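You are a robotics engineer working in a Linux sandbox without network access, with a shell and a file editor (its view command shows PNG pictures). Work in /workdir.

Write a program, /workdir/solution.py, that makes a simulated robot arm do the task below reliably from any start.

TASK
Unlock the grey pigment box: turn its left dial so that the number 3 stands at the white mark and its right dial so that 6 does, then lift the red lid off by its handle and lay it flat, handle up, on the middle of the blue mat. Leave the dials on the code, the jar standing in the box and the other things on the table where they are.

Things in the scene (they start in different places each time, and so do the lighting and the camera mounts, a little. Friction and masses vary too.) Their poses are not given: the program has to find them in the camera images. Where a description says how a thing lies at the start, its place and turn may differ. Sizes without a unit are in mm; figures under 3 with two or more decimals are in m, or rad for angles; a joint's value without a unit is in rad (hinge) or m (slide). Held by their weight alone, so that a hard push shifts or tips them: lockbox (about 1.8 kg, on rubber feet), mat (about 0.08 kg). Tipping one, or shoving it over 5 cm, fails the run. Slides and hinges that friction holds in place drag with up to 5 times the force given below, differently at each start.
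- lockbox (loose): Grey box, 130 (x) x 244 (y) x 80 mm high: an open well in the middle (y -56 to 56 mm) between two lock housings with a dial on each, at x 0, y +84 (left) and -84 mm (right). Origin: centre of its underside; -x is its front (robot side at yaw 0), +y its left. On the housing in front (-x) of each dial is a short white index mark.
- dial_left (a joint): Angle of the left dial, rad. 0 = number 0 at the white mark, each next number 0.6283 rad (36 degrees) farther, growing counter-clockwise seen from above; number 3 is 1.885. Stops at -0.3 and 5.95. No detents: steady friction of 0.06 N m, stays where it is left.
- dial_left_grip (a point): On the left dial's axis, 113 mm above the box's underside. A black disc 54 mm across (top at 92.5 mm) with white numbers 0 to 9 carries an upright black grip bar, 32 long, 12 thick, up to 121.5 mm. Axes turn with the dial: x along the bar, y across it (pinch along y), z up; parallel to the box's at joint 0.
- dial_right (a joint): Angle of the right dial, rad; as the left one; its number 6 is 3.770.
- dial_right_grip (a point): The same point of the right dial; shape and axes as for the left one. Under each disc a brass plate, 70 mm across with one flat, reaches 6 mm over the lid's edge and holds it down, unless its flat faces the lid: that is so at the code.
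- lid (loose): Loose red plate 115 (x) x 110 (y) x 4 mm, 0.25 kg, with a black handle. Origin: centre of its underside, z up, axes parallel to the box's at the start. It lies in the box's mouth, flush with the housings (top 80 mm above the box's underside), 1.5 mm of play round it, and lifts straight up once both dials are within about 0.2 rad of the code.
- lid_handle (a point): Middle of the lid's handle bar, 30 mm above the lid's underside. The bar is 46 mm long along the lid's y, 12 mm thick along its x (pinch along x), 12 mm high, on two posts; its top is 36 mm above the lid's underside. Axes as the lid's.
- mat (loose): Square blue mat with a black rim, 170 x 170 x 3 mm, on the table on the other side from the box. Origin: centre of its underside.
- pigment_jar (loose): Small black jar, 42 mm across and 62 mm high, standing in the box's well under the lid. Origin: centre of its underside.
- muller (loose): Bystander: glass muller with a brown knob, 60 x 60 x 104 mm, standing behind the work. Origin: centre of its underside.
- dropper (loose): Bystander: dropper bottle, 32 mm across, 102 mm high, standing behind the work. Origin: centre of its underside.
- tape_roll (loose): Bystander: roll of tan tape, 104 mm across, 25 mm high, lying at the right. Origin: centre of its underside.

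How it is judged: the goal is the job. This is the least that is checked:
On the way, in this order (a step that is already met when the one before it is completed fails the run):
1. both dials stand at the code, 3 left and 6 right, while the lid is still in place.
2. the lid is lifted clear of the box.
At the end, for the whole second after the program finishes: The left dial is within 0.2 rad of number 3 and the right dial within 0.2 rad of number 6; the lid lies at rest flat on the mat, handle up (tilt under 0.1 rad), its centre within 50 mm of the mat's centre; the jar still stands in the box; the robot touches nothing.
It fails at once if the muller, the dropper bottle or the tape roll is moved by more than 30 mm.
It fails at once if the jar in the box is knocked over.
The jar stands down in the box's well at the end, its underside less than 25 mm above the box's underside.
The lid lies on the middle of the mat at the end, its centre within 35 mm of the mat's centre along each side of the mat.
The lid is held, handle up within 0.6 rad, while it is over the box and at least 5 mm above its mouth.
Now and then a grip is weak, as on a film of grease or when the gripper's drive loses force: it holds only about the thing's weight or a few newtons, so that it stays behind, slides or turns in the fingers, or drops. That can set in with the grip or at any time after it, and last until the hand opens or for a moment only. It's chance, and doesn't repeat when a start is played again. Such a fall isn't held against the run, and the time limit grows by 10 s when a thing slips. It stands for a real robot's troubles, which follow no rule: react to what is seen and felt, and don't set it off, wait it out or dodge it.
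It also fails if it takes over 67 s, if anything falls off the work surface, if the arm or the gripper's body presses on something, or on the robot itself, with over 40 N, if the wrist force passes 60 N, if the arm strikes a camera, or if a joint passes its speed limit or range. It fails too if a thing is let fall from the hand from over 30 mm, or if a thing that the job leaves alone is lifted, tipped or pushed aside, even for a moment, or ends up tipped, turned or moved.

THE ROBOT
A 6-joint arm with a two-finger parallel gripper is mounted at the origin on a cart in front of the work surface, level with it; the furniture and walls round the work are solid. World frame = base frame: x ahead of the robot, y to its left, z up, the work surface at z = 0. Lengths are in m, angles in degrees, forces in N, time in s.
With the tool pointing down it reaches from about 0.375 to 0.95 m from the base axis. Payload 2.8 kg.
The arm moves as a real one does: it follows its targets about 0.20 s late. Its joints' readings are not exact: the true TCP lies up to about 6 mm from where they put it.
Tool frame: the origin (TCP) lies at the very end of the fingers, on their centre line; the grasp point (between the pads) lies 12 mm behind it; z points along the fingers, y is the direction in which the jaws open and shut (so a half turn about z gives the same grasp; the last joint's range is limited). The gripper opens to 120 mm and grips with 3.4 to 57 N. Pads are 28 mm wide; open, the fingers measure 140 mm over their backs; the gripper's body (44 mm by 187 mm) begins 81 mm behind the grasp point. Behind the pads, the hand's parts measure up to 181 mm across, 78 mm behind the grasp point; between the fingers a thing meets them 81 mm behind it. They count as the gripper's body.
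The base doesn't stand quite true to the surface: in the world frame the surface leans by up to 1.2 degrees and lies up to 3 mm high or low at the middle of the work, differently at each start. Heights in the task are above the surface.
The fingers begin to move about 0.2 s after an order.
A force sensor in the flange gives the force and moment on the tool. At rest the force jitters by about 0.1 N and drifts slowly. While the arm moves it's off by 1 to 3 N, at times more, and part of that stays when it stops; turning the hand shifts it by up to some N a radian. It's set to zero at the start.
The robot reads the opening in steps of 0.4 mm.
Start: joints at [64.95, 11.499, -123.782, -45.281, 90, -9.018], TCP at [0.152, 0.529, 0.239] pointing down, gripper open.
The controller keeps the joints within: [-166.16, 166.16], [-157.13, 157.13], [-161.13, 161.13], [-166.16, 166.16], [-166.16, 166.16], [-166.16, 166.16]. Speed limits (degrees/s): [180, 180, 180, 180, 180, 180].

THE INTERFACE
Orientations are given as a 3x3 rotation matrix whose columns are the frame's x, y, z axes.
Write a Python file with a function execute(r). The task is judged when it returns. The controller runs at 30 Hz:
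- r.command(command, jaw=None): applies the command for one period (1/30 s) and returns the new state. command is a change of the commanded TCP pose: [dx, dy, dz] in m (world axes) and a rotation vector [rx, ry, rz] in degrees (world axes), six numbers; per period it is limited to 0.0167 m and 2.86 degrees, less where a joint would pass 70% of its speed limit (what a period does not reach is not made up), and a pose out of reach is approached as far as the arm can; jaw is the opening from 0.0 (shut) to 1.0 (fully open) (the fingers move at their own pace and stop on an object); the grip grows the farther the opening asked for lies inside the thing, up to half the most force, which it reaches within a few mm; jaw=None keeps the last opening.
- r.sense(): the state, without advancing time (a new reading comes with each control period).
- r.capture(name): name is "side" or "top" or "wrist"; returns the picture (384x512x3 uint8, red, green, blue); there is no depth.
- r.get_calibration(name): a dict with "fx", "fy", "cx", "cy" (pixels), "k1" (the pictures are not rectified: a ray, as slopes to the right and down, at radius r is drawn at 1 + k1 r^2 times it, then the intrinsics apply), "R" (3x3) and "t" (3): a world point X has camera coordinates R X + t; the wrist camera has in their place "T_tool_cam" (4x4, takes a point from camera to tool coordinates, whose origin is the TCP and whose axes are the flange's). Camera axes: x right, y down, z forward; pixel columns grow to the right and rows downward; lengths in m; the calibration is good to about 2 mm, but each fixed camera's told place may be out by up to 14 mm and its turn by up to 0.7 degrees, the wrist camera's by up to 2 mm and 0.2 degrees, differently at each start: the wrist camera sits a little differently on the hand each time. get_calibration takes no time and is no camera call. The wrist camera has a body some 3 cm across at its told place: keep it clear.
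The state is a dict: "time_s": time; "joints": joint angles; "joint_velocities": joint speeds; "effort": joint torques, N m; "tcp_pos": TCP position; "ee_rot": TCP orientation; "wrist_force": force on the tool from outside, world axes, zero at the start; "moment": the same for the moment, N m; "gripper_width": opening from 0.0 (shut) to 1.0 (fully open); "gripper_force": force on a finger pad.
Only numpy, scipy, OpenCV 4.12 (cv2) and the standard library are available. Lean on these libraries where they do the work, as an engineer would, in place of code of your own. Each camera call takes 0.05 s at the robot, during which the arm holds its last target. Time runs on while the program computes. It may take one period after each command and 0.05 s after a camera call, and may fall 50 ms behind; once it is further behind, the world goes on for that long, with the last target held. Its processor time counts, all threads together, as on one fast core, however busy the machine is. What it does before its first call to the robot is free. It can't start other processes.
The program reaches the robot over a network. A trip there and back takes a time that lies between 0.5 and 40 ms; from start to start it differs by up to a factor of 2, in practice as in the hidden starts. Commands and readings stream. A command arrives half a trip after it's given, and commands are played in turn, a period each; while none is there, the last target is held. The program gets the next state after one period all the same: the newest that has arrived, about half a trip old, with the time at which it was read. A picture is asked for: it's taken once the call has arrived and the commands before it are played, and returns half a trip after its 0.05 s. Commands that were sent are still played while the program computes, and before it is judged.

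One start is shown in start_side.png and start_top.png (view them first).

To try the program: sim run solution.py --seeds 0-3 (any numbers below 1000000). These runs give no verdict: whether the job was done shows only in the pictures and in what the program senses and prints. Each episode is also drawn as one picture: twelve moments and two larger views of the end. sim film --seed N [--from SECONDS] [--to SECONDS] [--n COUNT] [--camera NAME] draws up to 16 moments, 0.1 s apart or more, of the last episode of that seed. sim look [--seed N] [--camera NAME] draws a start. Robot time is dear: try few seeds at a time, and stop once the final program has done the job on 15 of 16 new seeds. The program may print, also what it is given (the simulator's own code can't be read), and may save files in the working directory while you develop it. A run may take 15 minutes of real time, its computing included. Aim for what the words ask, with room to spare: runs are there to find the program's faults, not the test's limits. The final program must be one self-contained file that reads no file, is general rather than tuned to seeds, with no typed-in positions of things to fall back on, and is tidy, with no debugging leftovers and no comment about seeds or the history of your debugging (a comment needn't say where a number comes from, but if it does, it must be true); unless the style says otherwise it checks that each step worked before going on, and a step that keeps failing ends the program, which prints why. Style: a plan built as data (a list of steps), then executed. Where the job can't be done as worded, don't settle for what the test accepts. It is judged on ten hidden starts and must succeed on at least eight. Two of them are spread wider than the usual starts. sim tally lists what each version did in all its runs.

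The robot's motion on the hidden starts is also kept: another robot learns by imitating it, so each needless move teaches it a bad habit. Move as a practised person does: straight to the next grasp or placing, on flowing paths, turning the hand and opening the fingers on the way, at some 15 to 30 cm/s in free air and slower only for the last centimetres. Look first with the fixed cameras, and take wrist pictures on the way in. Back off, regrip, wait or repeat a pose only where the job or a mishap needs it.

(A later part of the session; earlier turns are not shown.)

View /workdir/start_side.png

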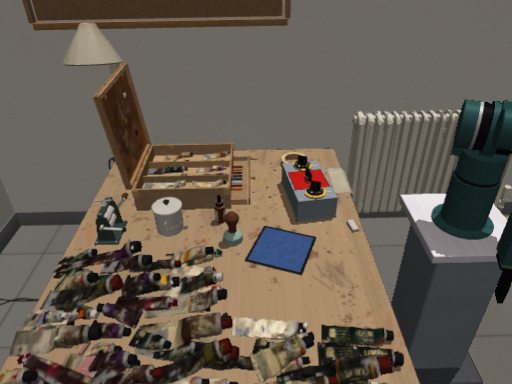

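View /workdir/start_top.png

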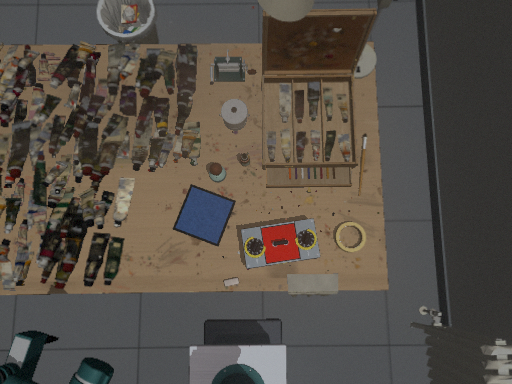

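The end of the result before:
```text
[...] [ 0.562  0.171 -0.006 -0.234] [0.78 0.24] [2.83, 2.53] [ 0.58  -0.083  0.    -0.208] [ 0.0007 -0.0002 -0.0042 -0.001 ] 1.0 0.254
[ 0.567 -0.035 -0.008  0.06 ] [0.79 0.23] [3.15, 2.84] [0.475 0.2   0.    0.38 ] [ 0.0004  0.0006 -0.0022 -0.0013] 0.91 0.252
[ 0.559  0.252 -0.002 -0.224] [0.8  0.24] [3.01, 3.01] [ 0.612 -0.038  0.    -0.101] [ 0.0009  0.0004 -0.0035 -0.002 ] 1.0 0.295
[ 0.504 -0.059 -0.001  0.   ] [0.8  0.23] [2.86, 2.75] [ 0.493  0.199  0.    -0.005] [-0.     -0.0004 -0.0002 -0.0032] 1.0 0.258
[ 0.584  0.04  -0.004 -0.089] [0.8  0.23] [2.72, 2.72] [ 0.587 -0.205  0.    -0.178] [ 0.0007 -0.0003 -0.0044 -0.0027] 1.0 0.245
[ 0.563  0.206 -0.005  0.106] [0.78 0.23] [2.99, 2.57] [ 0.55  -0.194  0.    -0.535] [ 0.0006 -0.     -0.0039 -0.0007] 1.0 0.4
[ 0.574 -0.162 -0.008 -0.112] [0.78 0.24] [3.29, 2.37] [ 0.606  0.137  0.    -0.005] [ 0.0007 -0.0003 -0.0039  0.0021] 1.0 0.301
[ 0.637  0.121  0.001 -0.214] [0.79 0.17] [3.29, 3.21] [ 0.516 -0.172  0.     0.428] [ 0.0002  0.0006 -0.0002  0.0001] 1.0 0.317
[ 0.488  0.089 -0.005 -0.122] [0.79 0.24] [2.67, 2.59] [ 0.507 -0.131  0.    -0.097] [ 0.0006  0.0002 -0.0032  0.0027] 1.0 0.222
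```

```bash
cd /workdir; sim run dev.py --seeds 0
```

```text
seed 0: ran (18.4 s)
  peaks (forces smoothed over 0.04 s; joint_speed as a share of its limit): {'wrist_N': 22.1, 'joint_speed': 0.52}
  printed:
    Done: the dials are on the code and the lid lies on the mat.
    d/r_2248538_1550.pk
      0.00 find the box and the mat
      0.00    fit_box pic 0 [593.8 155.1   1.8 -14.4   0.1  -0. ] 0.79
      0.00    fit_box pic 0 [592.2 158.   -0.1  75.3  -0.   -0. ] 0.16
      0.00    dial left 3.042 [614.8 236.3 112. ]
      0.00    dial right 2.927 [572.9  73.6 111.7]
      0.00 grip the left dial
      2.32    fit_box pic 2 [583.5 146.8   0.3 -14.4  -0.    0.6] 0.59
      2.32    dial left 3.042 [605.6 228.2 110. ]
      2.88    fit_box pic 3 [580.4 150.   -0.9 -13.6   0.1   0.5] 0.53
      2.88    dial left 3.047 [601.1 231.6 109. ]
      3.68 turn the left dial to 3
      5.35    fit_box pic 4 [580.1 150.3   1.8 -13.6   0.1   0.5] 0.41
      5.35    dial left 1.926 [600.7 231.8 111.8]
      5.62 grip the right dial
      6.98    fit_box pic 5 [578.4 148.4   2.  -12.3   0.2   0.4] 0.66
      6.98    dial right 2.914 [561.3  65.9 111.8]
      7.55    fit_box pic 6 [579.4 152.1  -0.4 -13.5   0.4   0.5] 0.66
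      7.55    dial right 2.916 [560.7  69.5 109.2]
      8.35 turn the right dial to 6
      9.78    fit_box pic 7 [579.8 152.3   2.5 -13.7   0.4   0.4] 0.59
      9.78    dial right 3.778 [560.6  70.  112. ]
     10.04 grip the lid
     11.30    fit_box pic 8 [580.  153.    1.3 -13.    0.2   0.5] 0.66
     11.93    fit_box pic 9 [580.2 151.6   0.4 -13.8   0.1   0.5] 0.62
     12.76 lay the lid on the mat
     14.18    fit_lid pic 10 [530.4 -21.9 140.4  -6.9   0.6   1.7] 0.82
     15.92 withdraw and check
     17.04    fit_lid pic 11 [ 502.3 -121.5    3.2   -2.4    0.2    0.7] 0.94
     17.04    fit_mat pic 11 [ 505.9 -119.     1.2   -1.9    0.3    0.1] 0.85
     17.04 end
    dials {'left': np.float64(0.041), 'right': np.float64(0.008)} lid-mat [-3.6 -2.6  2.  -0.5 -0.1  0.6]
seed 0 drawn, picture: /workdir/pics/film_4_0.png
1 run
```

View /workdir/pics/film_4_0.png

```bash
cd /workdir; python3 -c "import matplotlib; print(matplotlib.__version__)"; cat > plot.py <<'E'
import sys,pickle,numpy as np,cv2
L=pickle.load(open(sys.argv[1],'rb'));T=L['ticks']
t=np.array([x[2]['time_s'] for x in T]);g=lambda k:np.array([x[2][k] for x in T])
P=g('tcp_pos');C=np.array([x[3] for x in T]);R=g('ee_rot');F=g('wrist_force')
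Ft=np.einsum('nji,nj->ni',R,F)
v=np.r_[0,np.linalg.norm(np.diff(P,axis=0),axis=1)/np.maximum(np.diff(t),.01)]
rows=[('speed cm/s',[v*100]),('z mm (act,cmd)',[P[:,2]*1e3,C[:,2]*1e3]),('yaw',[np.degrees(np.arctan2(R[:,1,0],R[:,0,0])),np.degrees(C[:,3])]),('F tool xyz',list(Ft.T)),('Mz',[g('moment')[:,2]]),('width mm, grip N',[np.minimum(g('gripper_width')*120,60),g('gripper_force')])]
W,H=1800,190;im=np.full((H*len(rows),W,3),255,np.uint8)
for i,(n,ys) in enumerate(rows):
    lo,hi=min(y.min() for y in ys),max(y.max() for y in ys)
    for s in range(int(t[-1])+1):
        x=int(s/t[-1]*(W-1));cv2.line(im,(x,i*H),(x,i*H+H),(220,220,220));cv2.putText(im,str(s),(x,i*H+H-3),0,.4,(0,0,0))
    cv2.line(im,(0,int(i*H+H-10-(0-lo)/(hi-lo)*(H-30))),(W,int(i*H+H-10-(0-lo)/(hi-lo)*(H-30))),(200,200,200)) if lo<0 else 0
    for y,c in zip(ys,[(0,0,220),(0,160,0),(220,0,0)]):
        cv2.polylines(im,[np.c_[t/t[-1]*(W-1),i*H+H-10-(y-lo)/(hi-lo)*(H-30)].astype(np.int32)],False,c,1,cv2.LINE_AA)
    cv2.putText(im,f'{n} [{lo:.2f},{hi:.2f}]',(5,i*H+15),0,.55,(0,0,0))
cv2.imwrite('plot.png',im)
I=[p[1][...,::-1] for p in L['pics']][1:]
while len(I)%4: I.append(I[0]*0)
cv2.imwrite('m.png',np.vstack([np.hstack(I[i:i+4]) for i in range(0,len(I),4)]))
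if len(sys.argv)>2:
    np.set_printoptions(precision=1,suppress=True,linewidth=200)
    for i in np.where((t>float(sys.argv[2]))&(t<float(sys.argv[3])))[0]: print(round(t[i],2),P[i]*1e3,C[i,:3]*1e3,F[i],round(T[i][2]['gripper_width']*120,1),round(T[i][2]['gripper_force'],1))
E
python3 plot.py d/r_2248538_1550.pk 14.9 16.3
```

View /workdir/plot.png

View /workdir/m.png

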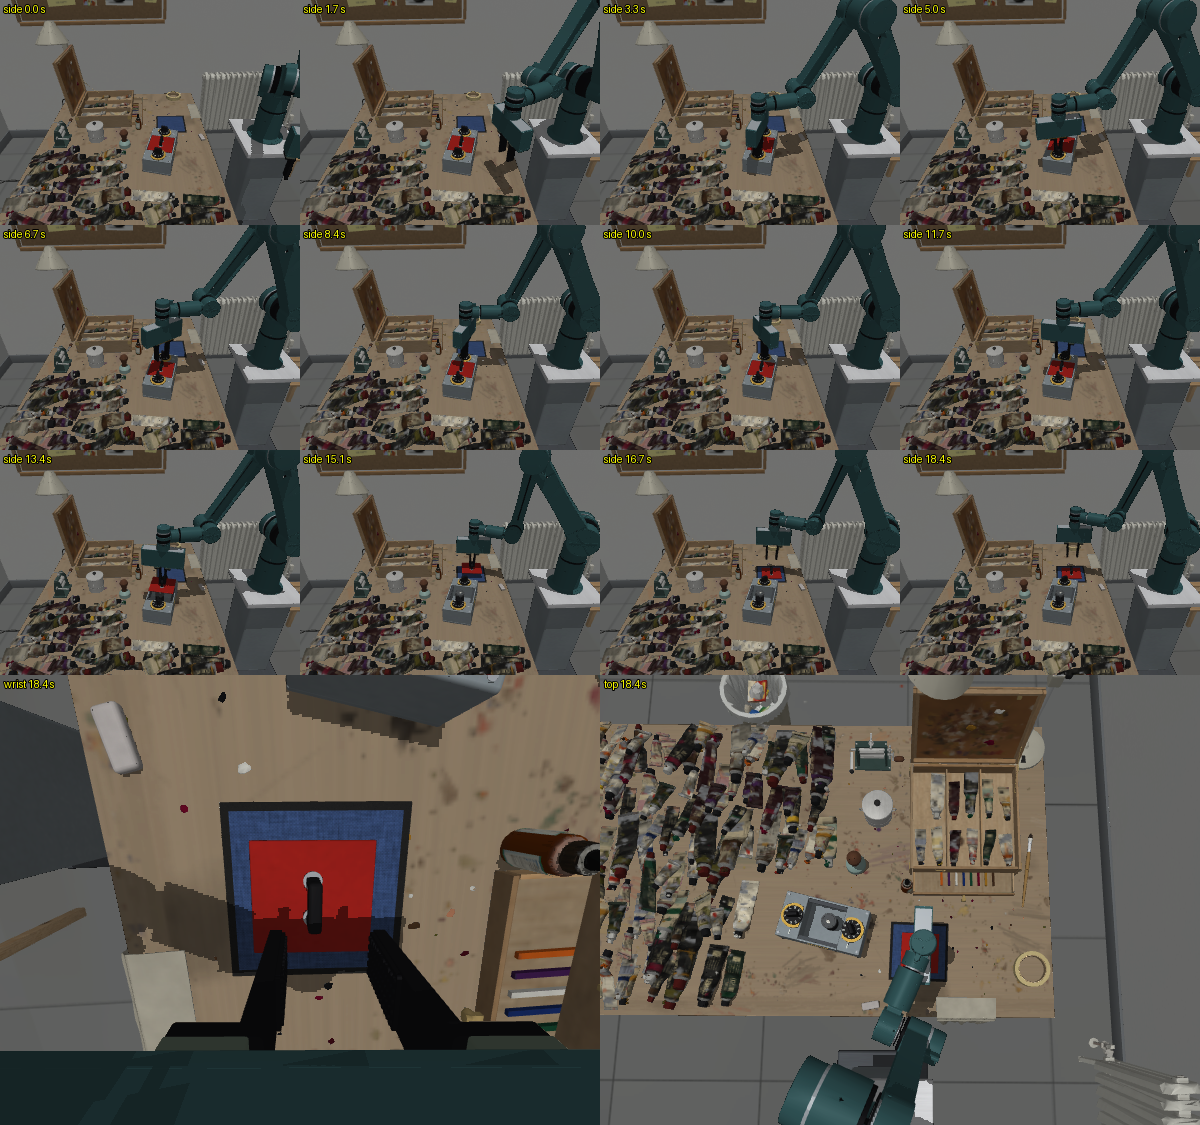

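```text
14.92 [ 505.3 -121.9  101.4] [ 503.  -120.9   56.9] [-1.3 -0.5 -3.3] 12.0 28.5
14.95 [ 505.1 -122.    92.7] [ 503.  -120.9   50.1] [-2.1  0.1 -2.7] 12.0 28.5
14.98 [ 504.9 -122.1   84.1] [ 503.  -120.9   44.2] [-2.4  0.7 -3.5] 12.0 28.5
15.02 [ 504.7 -122.    75.8] [ 503.  -120.9   39.3] [-1.4 -0.7 -4. ] 12.0 28.5
15.05 [ 504.1 -121.9   67.9] [ 503.  -120.9   35.3] [-1.4 -0.8 -1.8] 12.0 28.5
15.08 [ 503.2 -121.5   60.4] [ 502.9 -120.9   32.1] [-1.9  1.6 -3.3] 12.0 28.5
15.12 [ 502.2 -121.1   53.5] [ 502.9 -120.9   29.5] [-1.5  1.1 -3.5] 12.0 28.5
15.15 [ 501.2 -120.7   47.4] [ 502.9 -120.9   27.6] [-2.3  0.8 -3.9] 12.0 28.5
15.18 [ 500.3 -120.3   42.2] [ 502.9 -120.9   26.2] [-1.1  1.3 -3.3] 12.0 28.5
15.22 [ 499.5 -120.    37.8] [ 502.9 -120.9   25.3] [-1.3  0.4 -4. ] 12.0 28.5
15.25 [ 498.9 -119.7   34.1] [ 502.9 -120.9   24.6] [-1.7  0.9 -3.7] 12.0 28.5
15.28 [ 498.8 -119.6   31.3] [ 502.9 -120.9   23.9] [-1.3  0.6 -3.9] 12.0 28.5
15.32 [ 499.2 -119.8   29.4] [ 502.9 -120.9   23.3] [-2.1  0.5 -3.3] 12.0 28.5
15.35 [ 500.  -120.2   28. ] [ 502.9 -120.9   22.6] [-1.5  0.  -3.6] 12.0 28.5
15.38 [ 500.8 -120.5   27. ] [ 502.9 -120.9   21.9] [-2.1 -0.6 -2.9] 12.0 28.5
15.42 [ 501.5 -120.6   26.1] [ 502.9 -120.9   21.2] [-2.1  0.4 -2.3] 12.0 28.5
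15.45 [ 501.9 -120.8   25.1] [ 502.9 -120.9   20.5] [-1.2  1.  -2.4] 12.0 28.5
15.48 [ 502.1 -120.9   24.2] [ 502.9 -120.9   19.9] [-2.4  0.6 -2.1] 12.0 28.5
15.52 [ 502.3 -121.    23.2] [ 502.9 -120.9   19.2] [-2.2 -0.3 -2.5] 12.0 28.5
15.55 [ 502.4 -121.    22.4] [ 502.9 -120.9   18.5] [-1.7 -0.4 -3.2] 12.0 28.5
15.58 [ 502.5 -121.    21.5] [ 502.9 -120.9   17.8] [-0.8 -0.  -2.8] 12.0 28.5
15.62 [ 502.7 -121.1   20.9] [ 502.9 -120.9   17.1] [-0.7  0.3  1. ] 12.0 28.5
15.65 [ 503.  -121.2   20.4] [ 502.9 -120.9   16.5] [-1.9  0.5  2.3] 12.0 28.7
15.68 [ 503.2 -121.2   19.8] [ 502.9 -120.9   15.8] [-2.3  1.4  5. ] 12.0 29.1
15.72 [ 503.4 -121.4   19.3] [ 502.9 -120.9   16.7] [-2.6  1.8  6.9] 12.0 29.4
15.75 [ 503.5 -121.4   19.2] [ 502.9 -120.9   19.5] [-9.9  4.2 18.4] 12.0 29.1
15.78 [ 503.5 -121.4   19.2] [ 502.9 -120.9   20.4] [-11.6   4.8  20.6] 12.0 29.1
15.82 [ 503.5 -121.4   19.2] [ 502.9 -120.9   20.4] [-11.8   4.7  18.7] 12.0 29.1
15.85 [ 503.5 -121.4   19.2] [ 502.9 -120.9   20.4] [-12.1   5.   20.1] 12.0 29.1
15.88 [ 503.7 -121.4   18.7] [ 502.9 -120.9   20.4] [-1.2  1.1 -0.7] 13.8 0.0
15.92 [ 503.8 -121.7   18.3] [ 502.9 -120.9   20.4] [ 0.1  0.5 -0.7] 19.8 0.0
15.95 [ 503.  -121.6   18.4] [ 502.9 -120.9   20.4] [-2.9  1.   0.2] 27.7 0.0
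15.98 [ 503.9 -121.3   18.7] [ 502.9 -120.9   20.4] [-0.8  1.6 -0.3] 35.9 0.0
16.02 [ 504.  -121.5   18.7] [ 502.9 -120.9   20.7] [-0.8  0.4  0.3] 41.1 0.0
16.05 [ 503.2 -121.7   18.4] [ 502.9 -120.9   21.4] [-2.6 -0.4  0.5] 43.4 0.0
16.08 [ 503.  -121.3   18.1] [ 502.9 -120.9   22.8] [-0.9  0.5 -0.9] 44.9 0.0
16.12 [ 503.  -121.1   18.4] [ 502.9 -120.9   25. ] [-1.5  1.  -0.4] 45.2 0.0
16.15 [ 503.1 -121.4   19.1] [ 502.9 -120.9   28.1] [-1.6  0.3 -1.1] 45.6 0.0
16.18 [ 503.4 -121.6   20.2] [ 502.9 -120.9   32.2] [-1.  -0.4 -0.7] 46.0 0.0
16.22 [ 503.8 -121.6   21.8] [ 502.9 -120.9   37.3] [-1.9  0.5 -0.5] 46.0 0.0
16.25 [ 504.3 -121.8   24.1] [ 502.9 -120.9   43.3] [-1.6 -0.1 -0.9] 46.0 0.0
16.28 [ 505.1 -122.2   27.3] [ 502.9 -120.9   50. ] [-1.6  0.1 -1.7] 46.0 0.0
Traceback (most recent call last):
  File "<string>", line 1, in <module>
    import matplotlib; print(matplotlib.__version__)
    ^^^^^^^^^^^^^^^^^
ModuleNotFoundError: No module named 'matplotlib'
```

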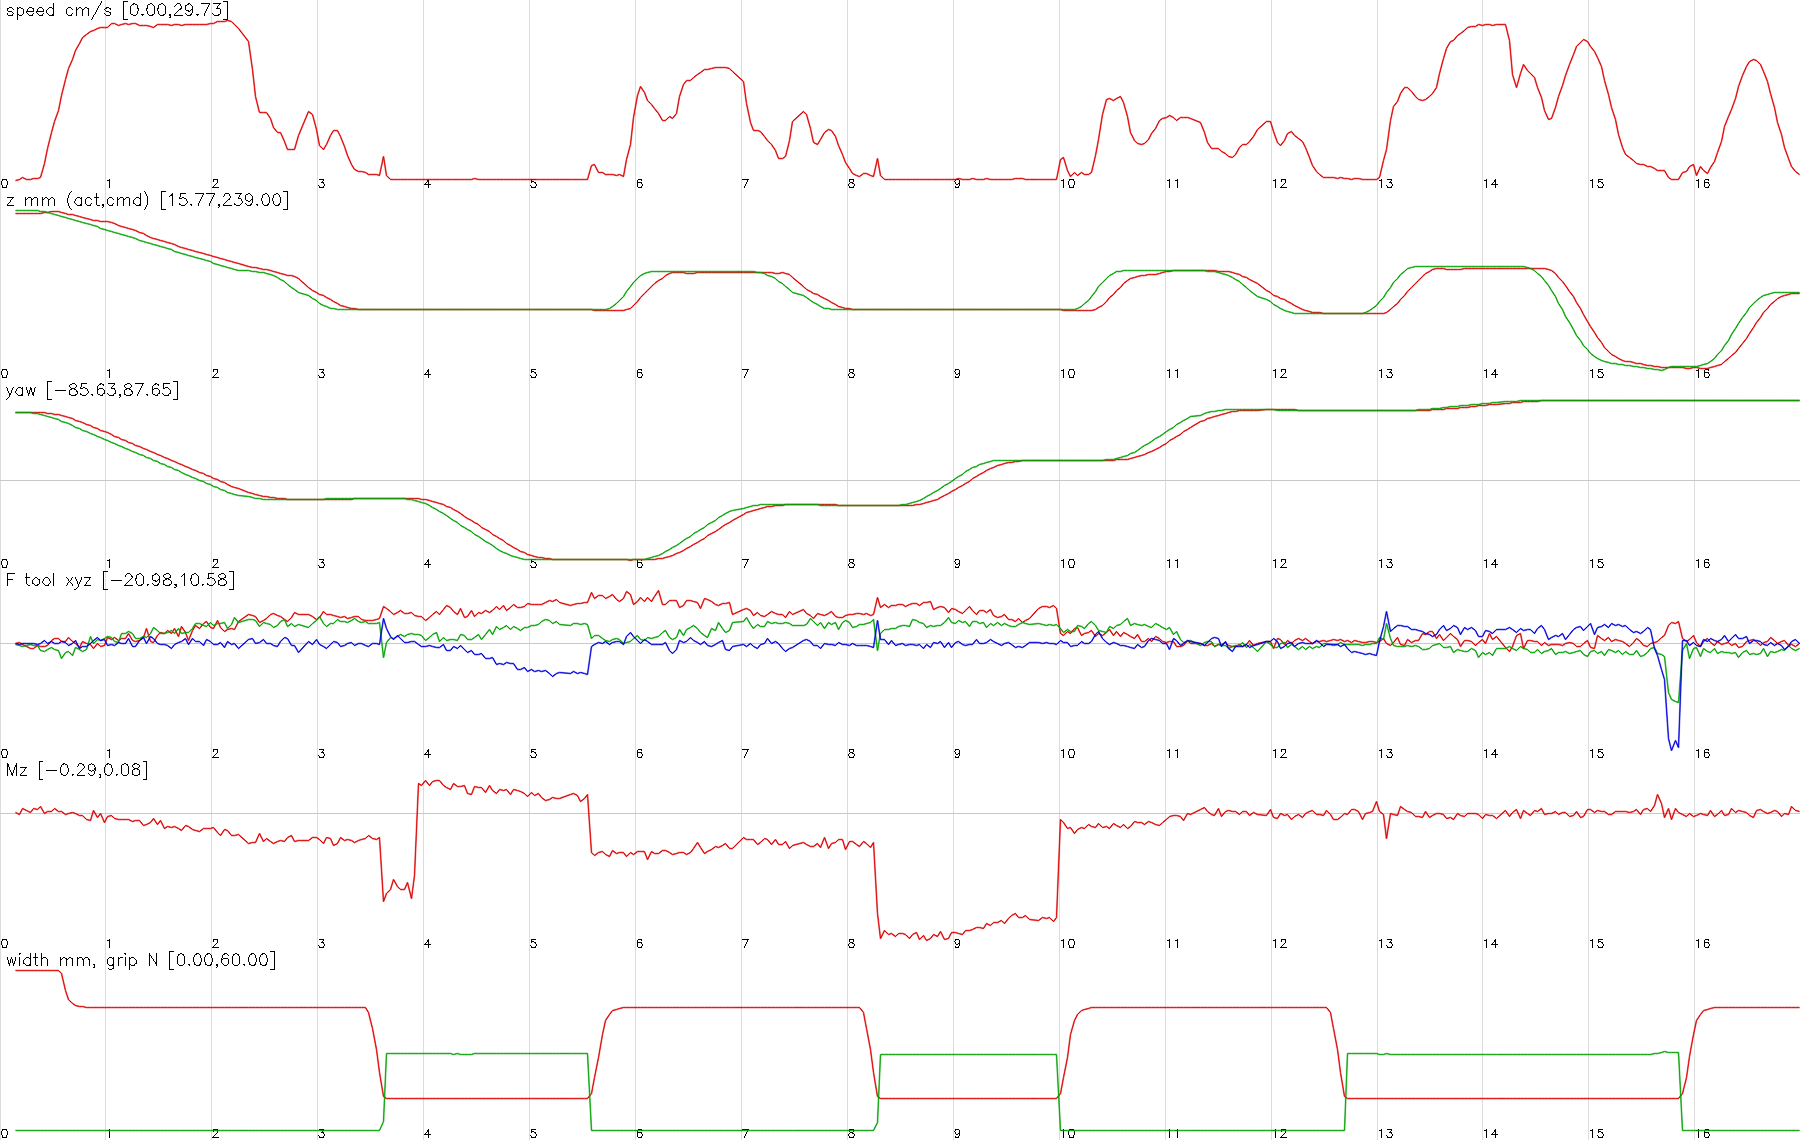

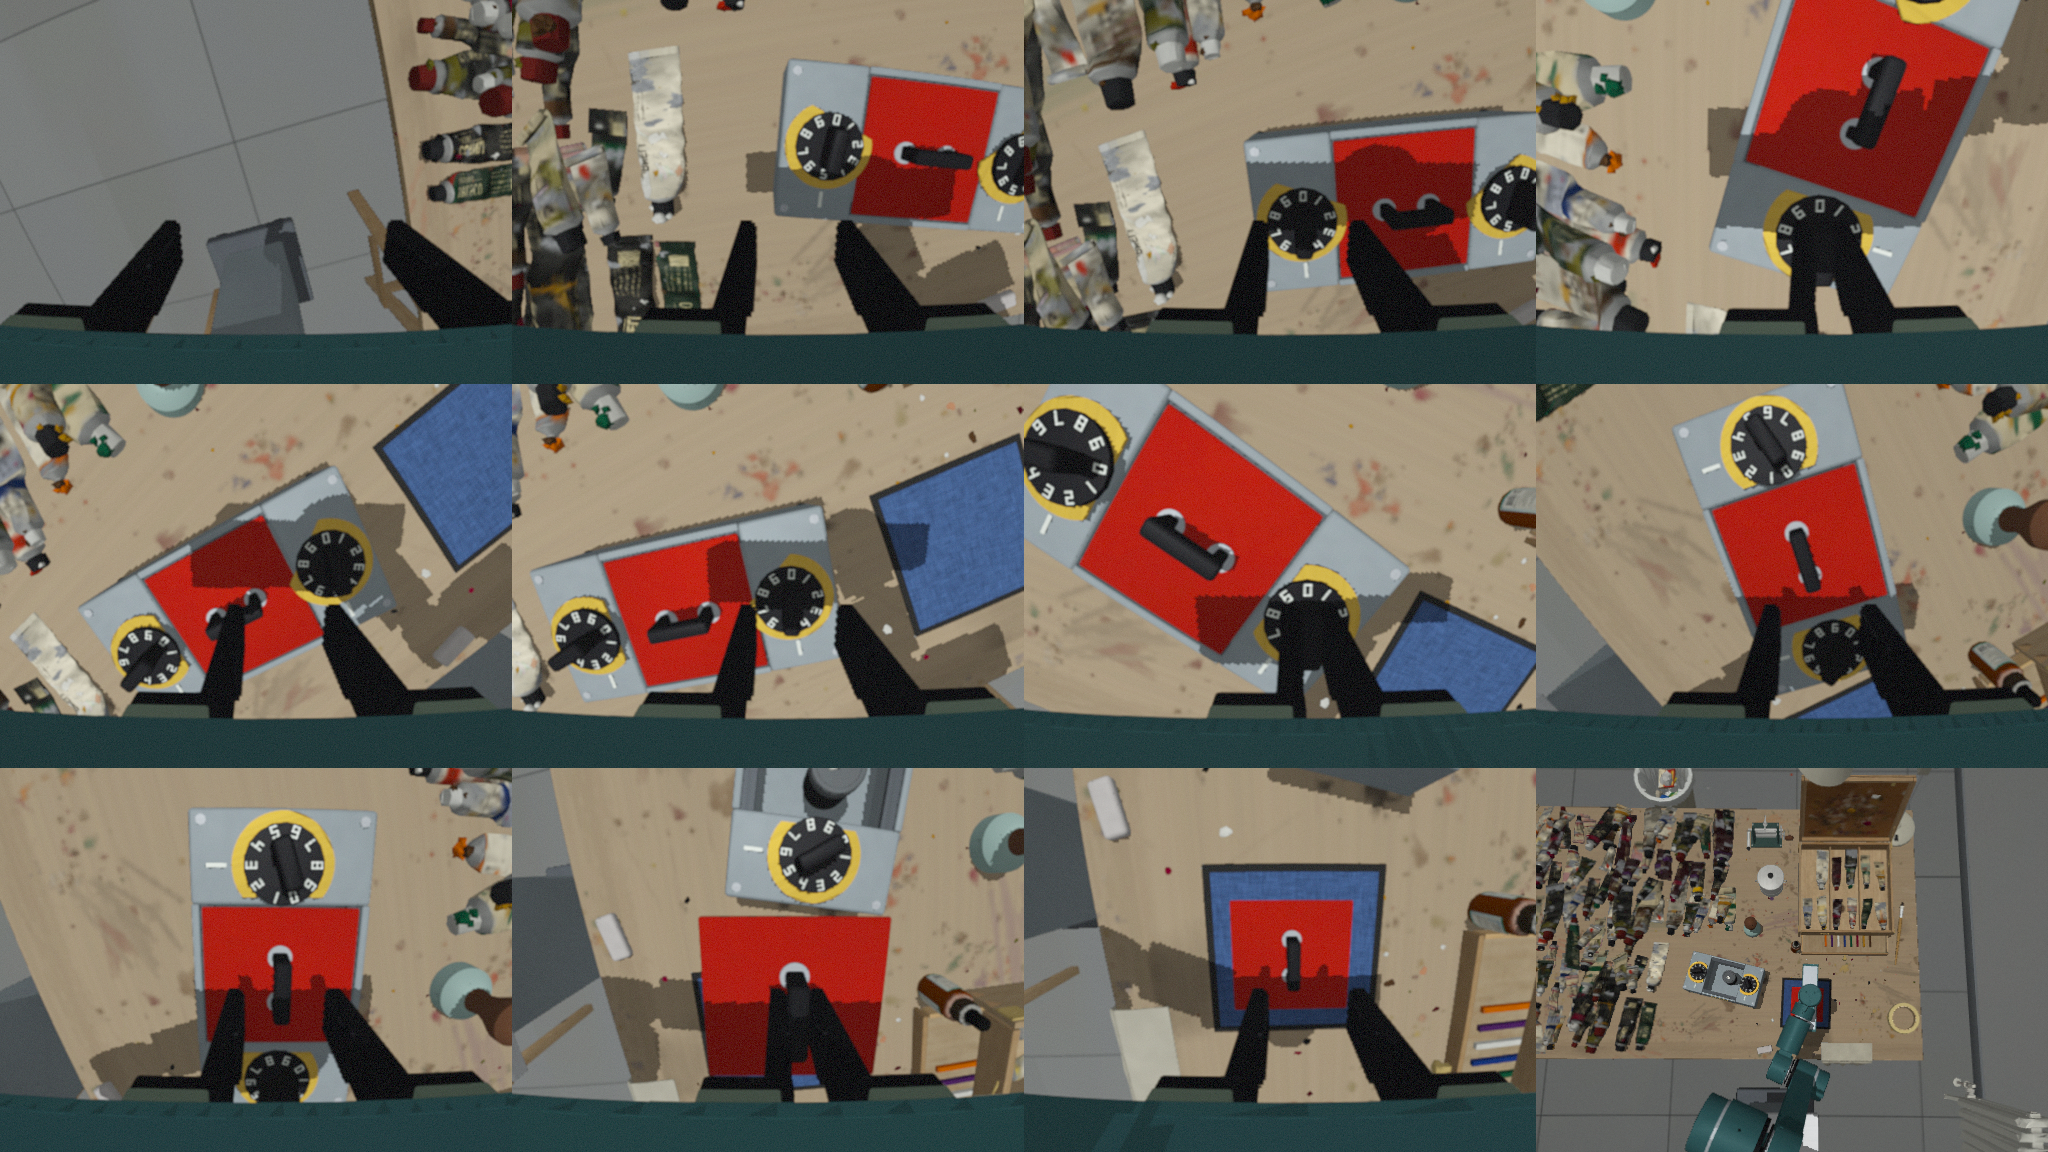

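```bash
cd /workdir; cat > edit.py <<'E'
s=open('solution.py').read()
head=s[:s.index('# ------------------------------------------------------------------ moving')]
head=head.replace('''from dataclasses import dataclass
''','''from collections import deque, namedtuple
from dataclasses import dataclass
''')
a=head.index('WRIST_RANGE, SHOULDER');b=head.index('# How far a pose may lie')
head=head[:a]+'''WRIST_RANGE, SHOULDER_OFFSET = np.radians(158), 0.08
INNER_RADIUS = 0.43  # paths keep this far from the base axis
PICTURE_AGE = 0.06  # how much older a picture is than the state that follows it

# The motion.
SPEED, TURN_RATE, RAMP = 0.29, np.radians(78), 0.5
APPROACH_SPEED, TOUCH_SPEED = 0.18, 0.015
OPENING = 0.046
HOVER, LOOKOUT_Z = 0.05, 0.26
BUMP_FORCE, TOUCH_FORCE = 15.0, 3.0

# What counts as done.
DIAL_TOLERANCE, PLACE_TOLERANCE, FLAT_TOLERANCE = 0.1, 0.018, 0.07
MAX_TRIES = 4

'''+head[b:]
head=head.replace('''def raised(pose''','''def compose(frame, pose):
    """A pose given in a frame, as a pose in the world."""
    return make_pose(to_world(frame, pose[:3]), rotation(frame) @ rotation(pose))


def relative(frame, pose):
    """A pose in the world, as a pose in the frame."""
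    return make_pose((pose[:3] - frame[:3]) @ rotation(frame), rotation(frame).T @ rotation(pose))


def raised(pose''')
tail='''# ------------------------------------------------------------------ moving

class Stroke(namedtuple("Stroke", "delta bow start end ramp")):
    """A change of pose that gathers speed smoothly, cruises and slows down smoothly; bow curves it sideways."""

    def still_to_go(self, time):
        def covered(t):
            t = max(t, 0.0)
            if t > self.ramp:
                return t - self.ramp / 2
            return t / 2 - self.ramp / (2 * np.pi) * np.sin(np.pi * t / self.ramp)

        done = (covered(time - self.start) - covered(time - self.end + self.ramp)) / (self.end - self.start - self.ramp)
        return (1 - done) * (self.delta - 4 * done * self.bow)


def bow_round_base(first, last):
    """The bow that keeps a path from passing nearer to the base than the arm can work."""
    path = np.linspace(first[:2], last[:2], 21)
    radii = np.linalg.norm(path, axis=1)
    lack = min(INNER_RADIUS, radii[0], radii[-1]) - radii.min()
    return np.r_[lack * path[radii.argmin()] / radii.min(), np.zeros(4)]


class Arm:
    """Plays a sum of strokes. The hand's pose is that of a frame at the TCP with z up along the fingers."""

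    def __init__(self, robot):
        self.robot = robot
        self.wrist = robot.get_calibration("wrist")
        self.mount = np.array(self.wrist["T_tool_cam"])
        self.state = robot.sense()
        self.pose, self.goal = HOME.copy(), HOME.copy()  # the present target, and where all strokes end
        self.strokes, self.clock = [], 0.0
        self.opening = FULL_OPENING

    @property
    def width(self):
        return self.state["gripper_width"] * FULL_OPENING

    @property
    def force(self):
        return np.array(self.state["wrist_force"])

    @property
    def actual(self):
        pose = make_pose(self.state["tcp_pos"], self.state["ee_rot"] @ POINT_DOWN)
        pose[3] = self.pose[3] + wrap(pose[3] - self.pose[3])
        return pose

    def stroke(self, goal, start=0.0, speed=SPEED, ramp=None):
        """Add a stroke from the present goal to a new one. Returns the time at which it ends."""
        delta, start = goal - self.goal, max(start, self.clock)
        cruise = max(np.linalg.norm(delta[:3]) / speed, np.linalg.norm(delta[3:]) / TURN_RATE)
        ramp = ramp or np.clip(np.sqrt(cruise * RAMP), 0.125, RAMP)
        end = start + max(cruise, ramp) + ramp
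        self.strokes.append(Stroke(delta, bow_round_base(self.goal, goal), start, end, ramp))
        self.goal = np.array(goal)
        return end

    def travel(self, hover, height):
        """Rise to the height if lower, and cross to the hover pose. Returns the time of arrival."""
        start = self.clock
        if self.goal[2] < height - 0.002:
            start = (start + self.stroke(np.r_[self.goal[:2], height, self.goal[3:]])) / 2
        return self.stroke(np.r_[hover[:2], max(hover[2], height), hover[3:]], start)

    def halt(self, pose=None):
        """Drop all strokes and come to rest, at the present target unless a pose is given."""
        self.strokes, self.goal = [], np.array(self.pose if pose is None else pose)

    def tick(self):
        self.clock += 1 / RATE
        self.strokes = [s for s in self.strokes if self.clock < s.end]
        pose = self.goal - sum(s.still_to_go(self.clock) for s in self.strokes)
        move = pose[:3] - self.pose[:3]
        turn = np.degrees(cv2.Rodrigues(rotation(pose) @ rotation(self.pose).T)[0].ravel())
        share = 1 / max(1.0, np.linalg.norm(move) / 0.012, np.linalg.norm(turn) / 2.8)
        self.state = self.robot.command(np.r_[move, turn] * share, self.opening / FULL_OPENING)
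        self.pose = self.pose + (pose - self.pose) * share

    def run(self, until, watch=None):
        """Play up to a time on the arm's clock; watch is called each period and may raise StepFailed."""
        while self.clock < until - 1e-6:
            self.tick()
            if watch:
                watch()

    def finish(self, watch=None, wait=LAG):
        """Play all strokes, and wait for the arm to catch up."""
        self.run(max([self.clock] + [s.end for s in self.strokes]) + wait, watch)

    def bump_watch(self):
        """A watch for a sudden force; the sensor's slow drift does not set it off."""
        recent = deque([self.force], maxlen=12)

        def watch():
            if np.linalg.norm(self.force - recent[0]) > BUMP_FORCE:
                self.halt(self.actual + np.r_[0.003 * (self.force - recent[0]) / BUMP_FORCE, 0, 0, 0])
                raise StepFailed("the hand met an obstacle")
            recent.append(self.force)
        return watch

    def holds_bar(self):
        return abs(self.width - BAR_THICK) < 0.003

    def grip(self):
        self.opening = 0.0
        deadline, stopped = self.clock + 1.0, False
        while self.clock < deadline and not stopped:
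            before = self.width
            self.tick()
            stopped = self.holds_bar() and before - self.width < 0.0005
        if not stopped:
            raise StepFailed(f"the fingers closed to {1000 * self.width:.0f} mm, not on the bar")

    def release(self):
        """Open the fingers. They lag as much as the arm, so a short head start frees them before it moves."""
        if self.opening == 0.0:
            self.opening = OPENING
            self.run(self.clock + 0.1)

    def top_view(self):
        calibration = self.robot.get_calibration("top")
        R = np.array(calibration["R"])
        return View(self.robot.capture("top"), calibration, R, -R.T @ calibration["t"])

    def wrist_view(self):
        """A wrist picture, and the hand's pose at the moment it was taken."""
        time, before = self.state["time_s"], self.actual
        image = self.robot.capture("wrist")
        self.state = self.robot.sense()
        hand = self.actual + (before - self.actual) * PICTURE_AGE / max(self.state["time_s"] - time, 0.04)
        tool = rotation(hand) @ POINT_DOWN
        return View(image, self.wrist, (tool @ self.mount[:3, :3]).T, hand[:3] + tool @ self.mount[:3, 3]), hand

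    def calibrate_mount(self):
        """Shift the wrist camera's place so that the fingertips appear where they are."""
        view = View(self.robot.capture("wrist"), self.wrist, self.mount[:3, :3].T, self.mount[:3, 3])
        shift, share = fit_pose(view, np.zeros(6), [fingertip_outline(self.width)], MOUNT)
        if share > 0.7 and np.linalg.norm(shift[:3]) < 0.004:
            self.mount[:3, 3] -= shift[:3]


def wrist_joint(position, yaw):
    """About where the last joint stands with the hand pointing down at this place and yaw."""
    return np.arctan2(position[1], position[0]) - SHOULDER_OFFSET / np.hypot(*position[:2]) - yaw


def choose_yaw(position, bar_yaw, present, turn=0.0):
    """Of the hand's yaws along a bar, the one that allows most of the turn, and then is handiest."""
    def cost(yaw):
        first, last = wrist_joint(position, yaw), wrist_joint(position, yaw + turn)
        beyond = 10 * max(abs(first) - WRIST_RANGE, 0) + max(abs(last) - WRIST_RANGE, 0)
        return 100 * beyond + abs(yaw - present) + 0.7 * abs(first + last) / 2

    return min(wrap(bar_yaw, np.pi) + np.pi * np.arange(-2, 3), key=cost)


# ------------------------------------------------------------------ the steps

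class Job:
    """The arm and what is known of the scene."""

    def __init__(self, robot):
        self.arm = Arm(robot)
        self.box = self.mat = self.box_from_top = self.mat_from_top = None
        self.seen_closely = False
        self.dials = {}
        self.lid_state = "in box"  # then "held", "loose" (its pose must be found again), "laid" or "placed"
        self.lid = self.lid_in_hand = None
        self.mishap = False

    def dial_is_set(self, side, tolerance=DIAL_TOLERANCE):
        return abs(self.dials[side] - DIAL_CODE[side]) < tolerance

    def lid_is_on_mat(self):
        return np.linalg.norm(self.lid[:2] - self.mat[:2]) < PLACE_TOLERANCE and tilt_of(self.lid) < FLAT_TOLERANCE

    def clear_height(self):
        """A height at which the fingers pass over the dials."""
        return self.box[2] + DIAL_BAR_TOP + 0.03

    def look_at_box(self, side=None):
        """Update the box, and one of its dials, from a wrist picture."""
        view, _ = self.arm.wrist_view()
        if self.seen_closely:
            box, share = fit_box(view, self.box, CLOSE, with_lid=self.lid_state == "in box")
        else:
            box, share = fit_box(view, slide_onto_box(view, self.box), ROUGH)
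        if share < 0.15:
            return
        self.box, self.seen_closely = box, True
        if self.lid_state == "in box":
            # The top camera errs alike for box and mat, and both stand on the same plane.
            self.lid = raised(box, BOX_TOP - LID_THICK)
            self.mat = self.mat_from_top + np.r_[box[:2] - self.box_from_top[:2], np.zeros(4)]
            self.mat[2] = box[2] - (self.mat[:2] - box[:2]) @ rotation(box)[:2, 2]
        angle = read_dial(view, box, side) if side else None
        if angle is not None:
            self.dials[side] = angle

    def look_at_lid(self):
        if self.lid_state == "in box":
            self.look_at_box()
        else:
            lid, share = fit_lid(self.arm.wrist_view()[0], self.lid, NEARLY)
            if share > 0.35:
                self.lid = lid

    def grasp(self, aim, look):
        """Bring the open hand to the pose aim(), which look() refines on the way in, and close it."""
        arm = self.arm
        arm.release()
        arm.opening = OPENING
        target = aim()
        offset = relative(target, arm.goal)
        if np.hypot(*offset[:2]) < 0.008:
            looks = [max(arm.stroke(target, speed=APPROACH_SPEED) - 0.3, arm.clock + LAG)]
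        else:
            arrival = arm.travel(raised(target, HOVER), self.clear_height())
            end = arm.stroke(target, arrival - 0.25, APPROACH_SPEED, ramp=0.42)
            looks = [arrival - 0.3, max(arrival + LAG, end - 0.4)]
        watch = None
        for moment in looks:
            arm.run(moment, watch)
            look()
            arm.stroke(aim())
            watch = watch or arm.bump_watch()
        if not self.seen_closely:
            arm.halt()
            raise StepFailed("the wrist camera does not find the box")
        arm.finish(watch, wait=-0.05)
        arm.grip()


def survey(job):
    view = job.arm.top_view()
    lid = find_square(view, red, LID_HALF, BOX_TOP)
    mat = find_square(view, blue, MAT_BLUE_HALF, MAT_THICK)
    if lid is None or mat is None:
        raise StepFailed(f"the top camera does not find the {'lid' if lid is None else 'mat'}")
    # The lid is almost square, so the dials decide the box's turn; its front is the side nearer the robot.
    guesses = [np.r_[lid[:3], wrap(lid[3] + turn, np.pi), 0, 0] for turn in (0, np.pi / 2)]
    box, share = max((fit_box(view, guess, FROM_TOP) for guess in guesses), key=lambda fit: fit[1])
    job.dials = {side: read_dial(view, box, side) for side in DIAL_Y}
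    if share < 0.4 or None in job.dials.values():
        raise StepFailed("the top camera does not make out the dials")
    job.box = job.box_from_top = np.r_[to_world(box, [0, 0, BOX_TOP])[:2], 0, box[3], 0, 0]
    job.mat = job.mat_from_top = mat
    job.lid = raised(job.box, BOX_TOP - LID_THICK)
    job.arm.calibrate_mount()


def set_dial(job, side):
    arm = job.arm
    if job.dial_is_set(side):
        return

    def aim():
        point = to_world(job.box, [0, DIAL_Y[side], DIAL_GRIP_Z - PAD_DEPTH])
        yaw = choose_yaw(point, job.box[3] + job.dials[side], arm.goal[3], DIAL_CODE[side] - job.dials[side])
        return np.r_[point, yaw, 0, 0]

    def watch():
        if not arm.holds_bar():
            arm.halt(arm.actual)
            job.dials[side] += arm.actual[3] - start
            raise StepFailed("the bar forced the fingers open")

    job.grasp(aim, lambda: job.look_at_box(side))
    start, joint = arm.goal[3], np.radians(arm.state["joints"][5])
    turn = np.clip(DIAL_CODE[side] - job.dials[side], joint - WRIST_RANGE, joint + WRIST_RANGE)
    arm.stroke(arm.goal + [0, 0, 0, turn, 0, 0], ramp=0.35)
    arm.finish(watch)
    job.dials[side] += turn
    job.look_at_box(side)
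    arm.release()
    if not job.dial_is_set(side):
        raise StepFailed(f"it stands {job.dials[side] - DIAL_CODE[side]:+.2f} rad from the code")


def search_for_lid(job):
    """Find the loose lid: where it was last known if it is still there, else from above."""
    arm = job.arm
    arm.release()
    arm.finish(wait=0.25)
    view, _ = arm.wrist_view()
    lid, share = fit_lid(view, job.lid, LOOSE)
    if share > 0.55 and handle_share(view, lid) > 0.2:
        return lid
    spot = arm.pose[:2]
    for _ in range(3):
        arrival = arm.travel(np.r_[spot, LOOKOUT_Z, arm.goal[3], 0, 0], job.clear_height())
        arm.run(arrival - 0.3)
        arm.opening = FULL_OPENING
        arm.finish()
        view, _ = arm.wrist_view()
        lid = find_loose_lid(view)
        if lid is not None:
            return lid
        contours = patches(view, red)
        if contours:
            spot = view.on_plane(max(contours, key=cv2.contourArea).mean(0), BOX_TOP / 2)[0, :2]
    raise StepFailed("the lid is not to be seen with its handle up")


def grip_lid(job):
    arm = job.arm
    if job.lid_state == "loose":
        job.mishap = True
        job.lid = search_for_lid(job)
        if job.lid_is_on_mat():
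            job.lid_state = "laid"
    if job.lid_state not in ("in box", "loose"):
        return
    if tilt_of(job.lid) > 1.0:
        raise StepFailed("the lid stands too steeply to be gripped")

    def aim():
        point = to_world(job.lid, [0, 0, HANDLE_Z - PAD_DEPTH])
        tilt = job.lid[4:] * (tilt_of(job.lid) > 0.05)
        return np.r_[point, choose_yaw(point, job.lid[3] + np.pi / 2, arm.goal[3]), tilt]

    job.grasp(aim, job.look_at_lid)
    job.lid_state, job.lid_in_hand = "held", relative(arm.actual, job.lid)


def lay_lid(job):
    arm = job.arm
    if job.lid_state != "held":
        return
    bump = arm.bump_watch()

    def still_held():
        if not arm.holds_bar():
            arm.halt()
            job.lid_state = "loose"
            raise StepFailed("the lid slipped from the fingers")

    def watch():
        still_held()
        bump()

    def hand_at_mat(height):
        """The hand's pose that holds the lid level and square this high over the middle of the mat."""
        lid = np.r_[job.mat[:2], job.mat[2] + MAT_THICK + height, lid_yaw, 0, 0]
        hand = compose(lid, relative(job.lid_in_hand, np.zeros(6)))
        hand[3] = arm.goal[3] + wrap(hand[3] - arm.goal[3])
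        return hand

    def gap():
        return compose(arm.actual, job.lid_in_hand)[2] - job.mat[2] - MAT_THICK

    lid = compose(arm.goal, job.lid_in_hand)
    turns = wrap(job.mat[3] - lid[3], np.pi / 2) + np.array([0, -np.pi / 2, np.pi / 2])
    lid_yaw = lid[3] + next(t for t in turns if abs(wrist_joint(job.mat, arm.goal[3] + t)) < WRIST_RANGE)
    arrival = arm.travel(hand_at_mat(HOVER), job.clear_height() + 0.008 + LID_HALF[0] * np.sin(tilt_of(lid)))
    near = arm.stroke(hand_at_mat(0.007), arrival - 0.35)

    # If the lid has slid or turned in the fingers, aim the hand so that it still lands flat.
    arm.run(arrival - 0.15, watch)
    view, hand = arm.wrist_view()
    expected = compose(hand, job.lid_in_hand)
    seen, share = fit_lid(view, expected, LOOSE)
    moved = relative(expected, seen)
    if share > 0.3 and (np.linalg.norm(moved[:3]) > 0.003 or np.linalg.norm(moved[3:]) > 0.06):
        job.lid_in_hand = relative(hand, seen)
        near = max(near, arm.stroke(hand_at_mat(0.007)))

    # The last millimetres are felt for, as the table's height is known only roughly.
    end = arm.stroke(hand_at_mat(-0.015), near - 0.2, TOUCH_SPEED, ramp=0.15)
    while gap() > 0.025 and arm.clock < end:
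        arm.run(arm.clock + 1 / RATE, watch)
    recent = deque([arm.force[2]], maxlen=10)
    while arm.force[2] - np.median(recent) < TOUCH_FORCE * (1 if gap() < 0.009 else 2.5):
        if arm.clock > end + LAG:
            raise StepFailed("the lid does not touch the mat")
        recent.append(arm.force[2])
        arm.run(arm.clock + 1 / RATE, still_held)
    arm.halt(np.r_[arm.pose[:2], arm.actual[2] + 0.001, arm.pose[3:]])
    job.lid_state, job.lid = "laid", compose(arm.actual, job.lid_in_hand)
    arm.release()


def withdraw(job):
    """Lift the hand away and check the lid against the mat."""
    arm = job.arm
    if job.lid_state == "placed":
        return
    arm.stroke(np.r_[arm.goal[:2], max(arm.goal[2], job.lid[2] + 0.11), arm.goal[3:]])
    arm.finish(wait=0.1)
    view, _ = arm.wrist_view()
    lid, lid_share = fit_lid(view, job.lid, LOOSE)
    mat, mat_share = fit_mat(view, job.mat, ROUGH)
    job.lid, job.mat = lid, mat if mat_share > 0.3 else job.mat
    if lid_share < 0.4 or not job.lid_is_on_mat():
        job.lid_state = "loose"
        raise StepFailed("the lid is not flat on the middle of the mat")
    job.lid_state = "placed"


def recheck_dials(job):
    """A lid that fell may have struck a dial."""
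    if not job.mishap:
        return
    job.arm.release()
    if job.arm.goal[2] < job.clear_height():
        job.arm.stroke(np.r_[job.arm.goal[:2], job.clear_height(), job.arm.goal[3:]])
        job.arm.finish()
    view = job.arm.top_view()
    box, share = fit_box(view, job.box_from_top, FROM_TOP, with_lid=False)
    for side in DIAL_Y:
        angle = read_dial(view, box, side) if share > 0.5 else None
        if angle is not None and abs(angle - DIAL_CODE[side]) > 1.3 * DIAL_TOLERANCE:
            job.dials[side] = angle
    if not all(map(job.dial_is_set, DIAL_Y)):
        raise StepFailed("a dial has left the code")


# ------------------------------------------------------------------ the plan

@dataclass(frozen=True)
class Step:
    """An action raises StepFailed if it did not work, and does nothing if its end is already met."""
    name: str
    action: Callable
    args: tuple = ()
    retry_from: str = ""  # the step to go back to after a failure, if not this one


PLAN = [
    Step("find box and mat", survey),
    Step("set left dial", set_dial, ("left",)),
    Step("set right dial", set_dial, ("right",)),
    Step("grip lid", grip_lid),
    Step("lay lid on mat", lay_lid, retry_from="grip lid"),
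    Step("withdraw", withdraw, retry_from="grip lid"),
    Step("recheck dials", recheck_dials, retry_from="set left dial"),
]


def execute(r):
    job = Job(r)
    names = [step.name for step in PLAN]
    failures = dict.fromkeys(names, 0)
    index = 0
    while index < len(PLAN):
        step = PLAN[index]
        try:
            step.action(job, *step.args)
            index += 1
        except StepFailed as reason:
            failures[step.name] += 1
            print(f"{step.name}: {reason}")
            if failures[step.name] == MAX_TRIES:
                print(f"Giving up: '{step.name}' failed {MAX_TRIES} times.")
                return
            index = names.index(step.retry_from or step.name)
    print("Done: the dials are on the code and the lid lies on the mat.")
'''
head=head.replace('''LOOSE = ''','''NEARLY = np.array([0.01, 0.01, 0.01, 0.05, 0.03, 0.03]), (0.008, 0.004, 0.002)
LOOSE = ''').replace('''(0.015, 0.006, 0.002)
''','''(0.015, 0.006, 0.002)
MOUNT = np.array([0.005, 0.005, 0.005, 1e-4, 1e-4, 1e-4]), (0.004, 0.002)
''')
tail=tail.replace("def dial_is_set(self, side, tolerance=DIAL_TOLERANCE):","def dial_is_set(self, side):").replace("DIAL_CODE[side]) < tolerance","DIAL_CODE[side]) < DIAL_TOLERANCE")
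open('solution.py','w').write(head+tail)
E
python3 edit.py; sed -i 's/st.back/st.retry_from/' devtail.py; cat solution.py devtail.py > dev.py; sim run dev.py --seeds 1-4
```

```text
seed 1: ran (15.34 s)
  peaks (forces smoothed over 0.04 s; joint_speed as a share of its limit): {'wrist_N': 39.9, 'joint_speed': 0.54}
  printed:
    set right dial: the fingers closed to 0 mm, not on the bar
    set right dial: the fingers closed to 0 mm, not on the bar
    set right dial: the fingers closed to 0 mm, not on the bar
    set right dial: the fingers closed to 0 mm, not on the bar
    Giving up: 'set right dial' failed 4 times.
    d/r_2250138_1178.pk
      0.00 find box and mat
      0.00    fit_box pic 0 [ 490.6 -117.8   -4.    12.8    0.     0. ] 0.82
      0.00    fit_box pic 0 [ 490.8 -121.     1.9  -77.     0.    -0. ] 0.24
      0.00    dial left 2.592 [472.  -35.9 106. ]
      0.00    dial right 3.187 [ 509.2 -199.8  106. ]
      0.00 set left dial
      2.64    fit_box pic 2 [ 496.4 -137.5    0.2   13.5   -0.8    0.7] 0.44
      2.64    dial left 2.599 [478.2 -54.3 109.3]
      3.20    fit_box pic 3 [ 495.3 -138.4   -0.1   13.    -0.6    0.9] 0.66
      3.20    dial left 2.601 [478.2 -55.5 109.3]
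      5.13    fit_box pic 4 [ 490.3 -142.8    0.3   11.3   -0.6    1. ] 0.41
      5.13    dial left 1.955 [475.8 -59.4 109.7]
      5.23 set right dial
      6.73    fit_box pic 5 [ 485.9 -142.2   -0.7   13.2   -0.2    0.9] 0.65
      6.73    dial right 3.187 [ 506.8 -223.5  109.3]
      7.29    fit_box pic 6 [ 489.3 -143.1    0.2   13.2   -0.1    0.7] 0.66
      7.29    dial right 3.187 [ 509.8 -224.8  110. ]
      8.69 set right dial
      9.05    fit_box pic 7 [ 503.3 -142.    -1.1   16.7   -0.     0.6] 0.23
      9.05    dial right None [ 528.6 -222.4  108.7]
     10.42 set right dial
     10.78    fit_box pic 8 [ 518.  -138.7   -0.7   22.9   -0.1    0.5] 0.39
     10.78    dial right 3.202 [ 551.6 -215.8  109.2]
     12.22 set right dial
     12.58    fit_box pic 9 [ 532.7 -134.8   -1.8   27.4   -0.2    0.4] 0.33
     12.58    dial right None [ 572.2 -208.9  108.2]
     13.98 end
    dials {'left': np.float64(0.07), 'right': np.float64(-0.568)} lid-mat [-1.357e+02 -3.113e+02  7.800e+01  4.390e+01 -2.000e-01  4.000e-01]
seed 2: ran (10.57 s)
  peaks (forces smoothed over 0.04 s; joint_speed as a share of its limit): {'wrist_N': 25.4, 'joint_speed': 0.4}
  printed:
    set left dial: the fingers closed to 0 mm, not on the bar
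    set left dial: the fingers closed to 0 mm, not on the bar
    set left dial: the fingers closed to 0 mm, not on the bar
    set left dial: the fingers closed to 0 mm, not on the bar
    Giving up: 'set left dial' failed 4 times.
    d/r_2250110_1323.pk
      0.00 find box and mat
      0.00    fit_box pic 0 [548.  132.5   2.6 -11.9   0.1  -0. ] 0.78
      0.00    fit_box pic 0 [550.  130.5   0.2  78.   -0.   -0. ] 0.15
      0.00    dial left 2.567 [565.2 214.5 112.7]
      0.00    dial right 2.466 [530.7  50.1 112.4]
      0.00 set left dial
      2.21    fit_box pic 2 [529.6 126.3   0.1 -12.5   1.1   0.5] 0.25
      2.21    dial left 2.559 [548.7 206.2 111.4]
      2.77    fit_box pic 3 [533.5 126.6  -2.1 -12.5   1.    0.5] 0.22
      2.77    dial left None [552.6 206.8 109.2]
      4.13 set left dial
      4.49    fit_box pic 4 [545.3 132.8  -0.1 -14.3   0.7   0.7] 0.34
      4.49    dial left 2.575 [567.4 212.8 110.6]
      5.83 set left dial
      6.18    fit_box pic 5 [557.1 137.7   0.1 -17.    0.9   0.5] 0.26
      6.18    dial left None [582.5 216.4 111. ]
      7.52 set left dial
      7.88    fit_box pic 6 [568.6 141.9   0.  -19.5   0.9   0.4] 0.26
      7.88    dial left None [597.4 219.3 111.1]
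      9.21 end
    dials {'left': np.float64(0.69), 'right': np.float64(-1.304)} lid-mat [  3.4 344.6  81.4  15.5   0.9   0.4]
seed 3: ran (10.92 s)
  peaks (forces smoothed over 0.04 s; joint_speed as a share of its limit): {'wrist_N': 14.79, 'joint_speed': 0.3}
  printed:
    set left dial: the fingers closed to 0 mm, not on the bar
    set left dial: the fingers closed to 0 mm, not on the bar
    set left dial: the fingers closed to 0 mm, not on the bar
    set left dial: the fingers closed to 0 mm, not on the bar
    Giving up: 'set left dial' failed 4 times.
    d/r_2250093_1293.pk
      0.00 find box and mat
      0.00    fit_box pic 0 [ 543.9 -129.3   -1.9    2.4    0.     0. ] 0.81
      0.00    fit_box pic 0 [ 543.4 -132.     1.8  -87.3    0.    -0. ] 0.24
      0.00    dial left 2.465 [540.4 -45.4 108.1]
      0.00    dial right 2.976 [ 547.5 -213.3  108.1]
      0.00 set left dial
      2.82    fit_box pic 2 [ 540.3 -118.8   -8.     2.5   -0.2   -0.2] 0.62
      2.82    dial left 2.5 [536.2 -34.6 101.7]
      3.38    fit_box pic 3 [ 540.9 -118.4   -7.6    2.5   -0.2   -0.2] 0.54
      3.38    dial left 2.484 [537.  -34.1 102.1]
      4.75 set left dial
      5.12    fit_box pic 4 [ 540.9 -118.4   -7.6    2.5   -0.2   -0.2] 0.0
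      6.35 set left dial
      6.72    fit_box pic 5 [ 540.9 -118.4   -7.6    2.5   -0.2   -0.2] 0.0
      7.95 set left dial
      8.32    fit_box pic 6 [ 540.9 -118.4   -7.6    2.5   -0.2   -0.2] 0.0
      9.55 end
    dials {'left': np.float64(0.599), 'right': np.float64(-0.794)} lid-mat [-2.100e+01 -3.009e+02  7.690e+01  3.000e-01 -2.000e-01 -2.000e-01]
seed 4: ran (10.31 s)
  peaks (forces smoothed over 0.04 s; joint_speed as a share of its limit): {'wrist_N': 18.86, 'joint_speed': 0.47}
  printed:
    set left dial: the fingers closed to 0 mm, not on the bar
    set left dial: the fingers closed to 0 mm, not on the bar
    set left dial: the fingers closed to 0 mm, not on the bar
    set left dial: the fingers closed to 0 mm, not on the bar
    Giving up: 'set left dial' failed 4 times.
    d/r_2250094_1794.pk
      0.00 find box and mat
      0.00    fit_box pic 0 [504.3 179.3  -5.8 -11.9  -0.1   0. ] 0.8
      0.00    fit_box pic 0 [504.  181.6   2.   78.2  -0.   -0. ] 0.22
      0.00    dial left 2.783 [521.6 261.7 104. ]
      0.00    dial right 2.782 [487.1  97.3 104.3]
      0.00 set left dial
      2.02    fit_box pic 2 [504.4 174.    4.6 -11.5   0.5   0.6] 0.24
      2.02    dial left 2.795 [522.4 255.3 115.2]
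      2.58    fit_box pic 3 [509.9 172.4   0.7 -10.6   0.3   0.7] 0.31
      2.58    dial left 2.762 [526.6 254.4 111. ]
      3.95 set left dial
      4.32    fit_box pic 4 [518.1 179.6   1.7 -12.7  -0.1   0.9] 0.4
      4.32    dial left 2.78 [538.4 261.7 111.2]
      5.62 set left dial
      5.98    fit_box pic 5 [529.  184.    1.4 -14.7  -0.1   0.8] 0.33
      5.98    dial left 2.767 [551.9 265.4 111. ]
      7.28 set left dial
      7.65    fit_box pic 6 [539.3 188.3   1.5 -16.9   0.    0.7] 0.34
      7.65    dial left 2.764 [565.  268.6 111.2]
      8.95 end
    dials {'left': np.float64(0.879), 'right': np.float64(-0.988)} lid-mat [-13.7 410.3  76.4  14.7   0.    0.7]
seed 1 drawn, picture: /workdir/pics/film_8_1.png
seed 2 drawn, picture: /workdir/pics/film_8_2.png
seed 3 drawn, picture: /workdir/pics/film_8_3.png
seed 4 drawn, picture: /workdir/pics/film_8_4.png
4 run
```

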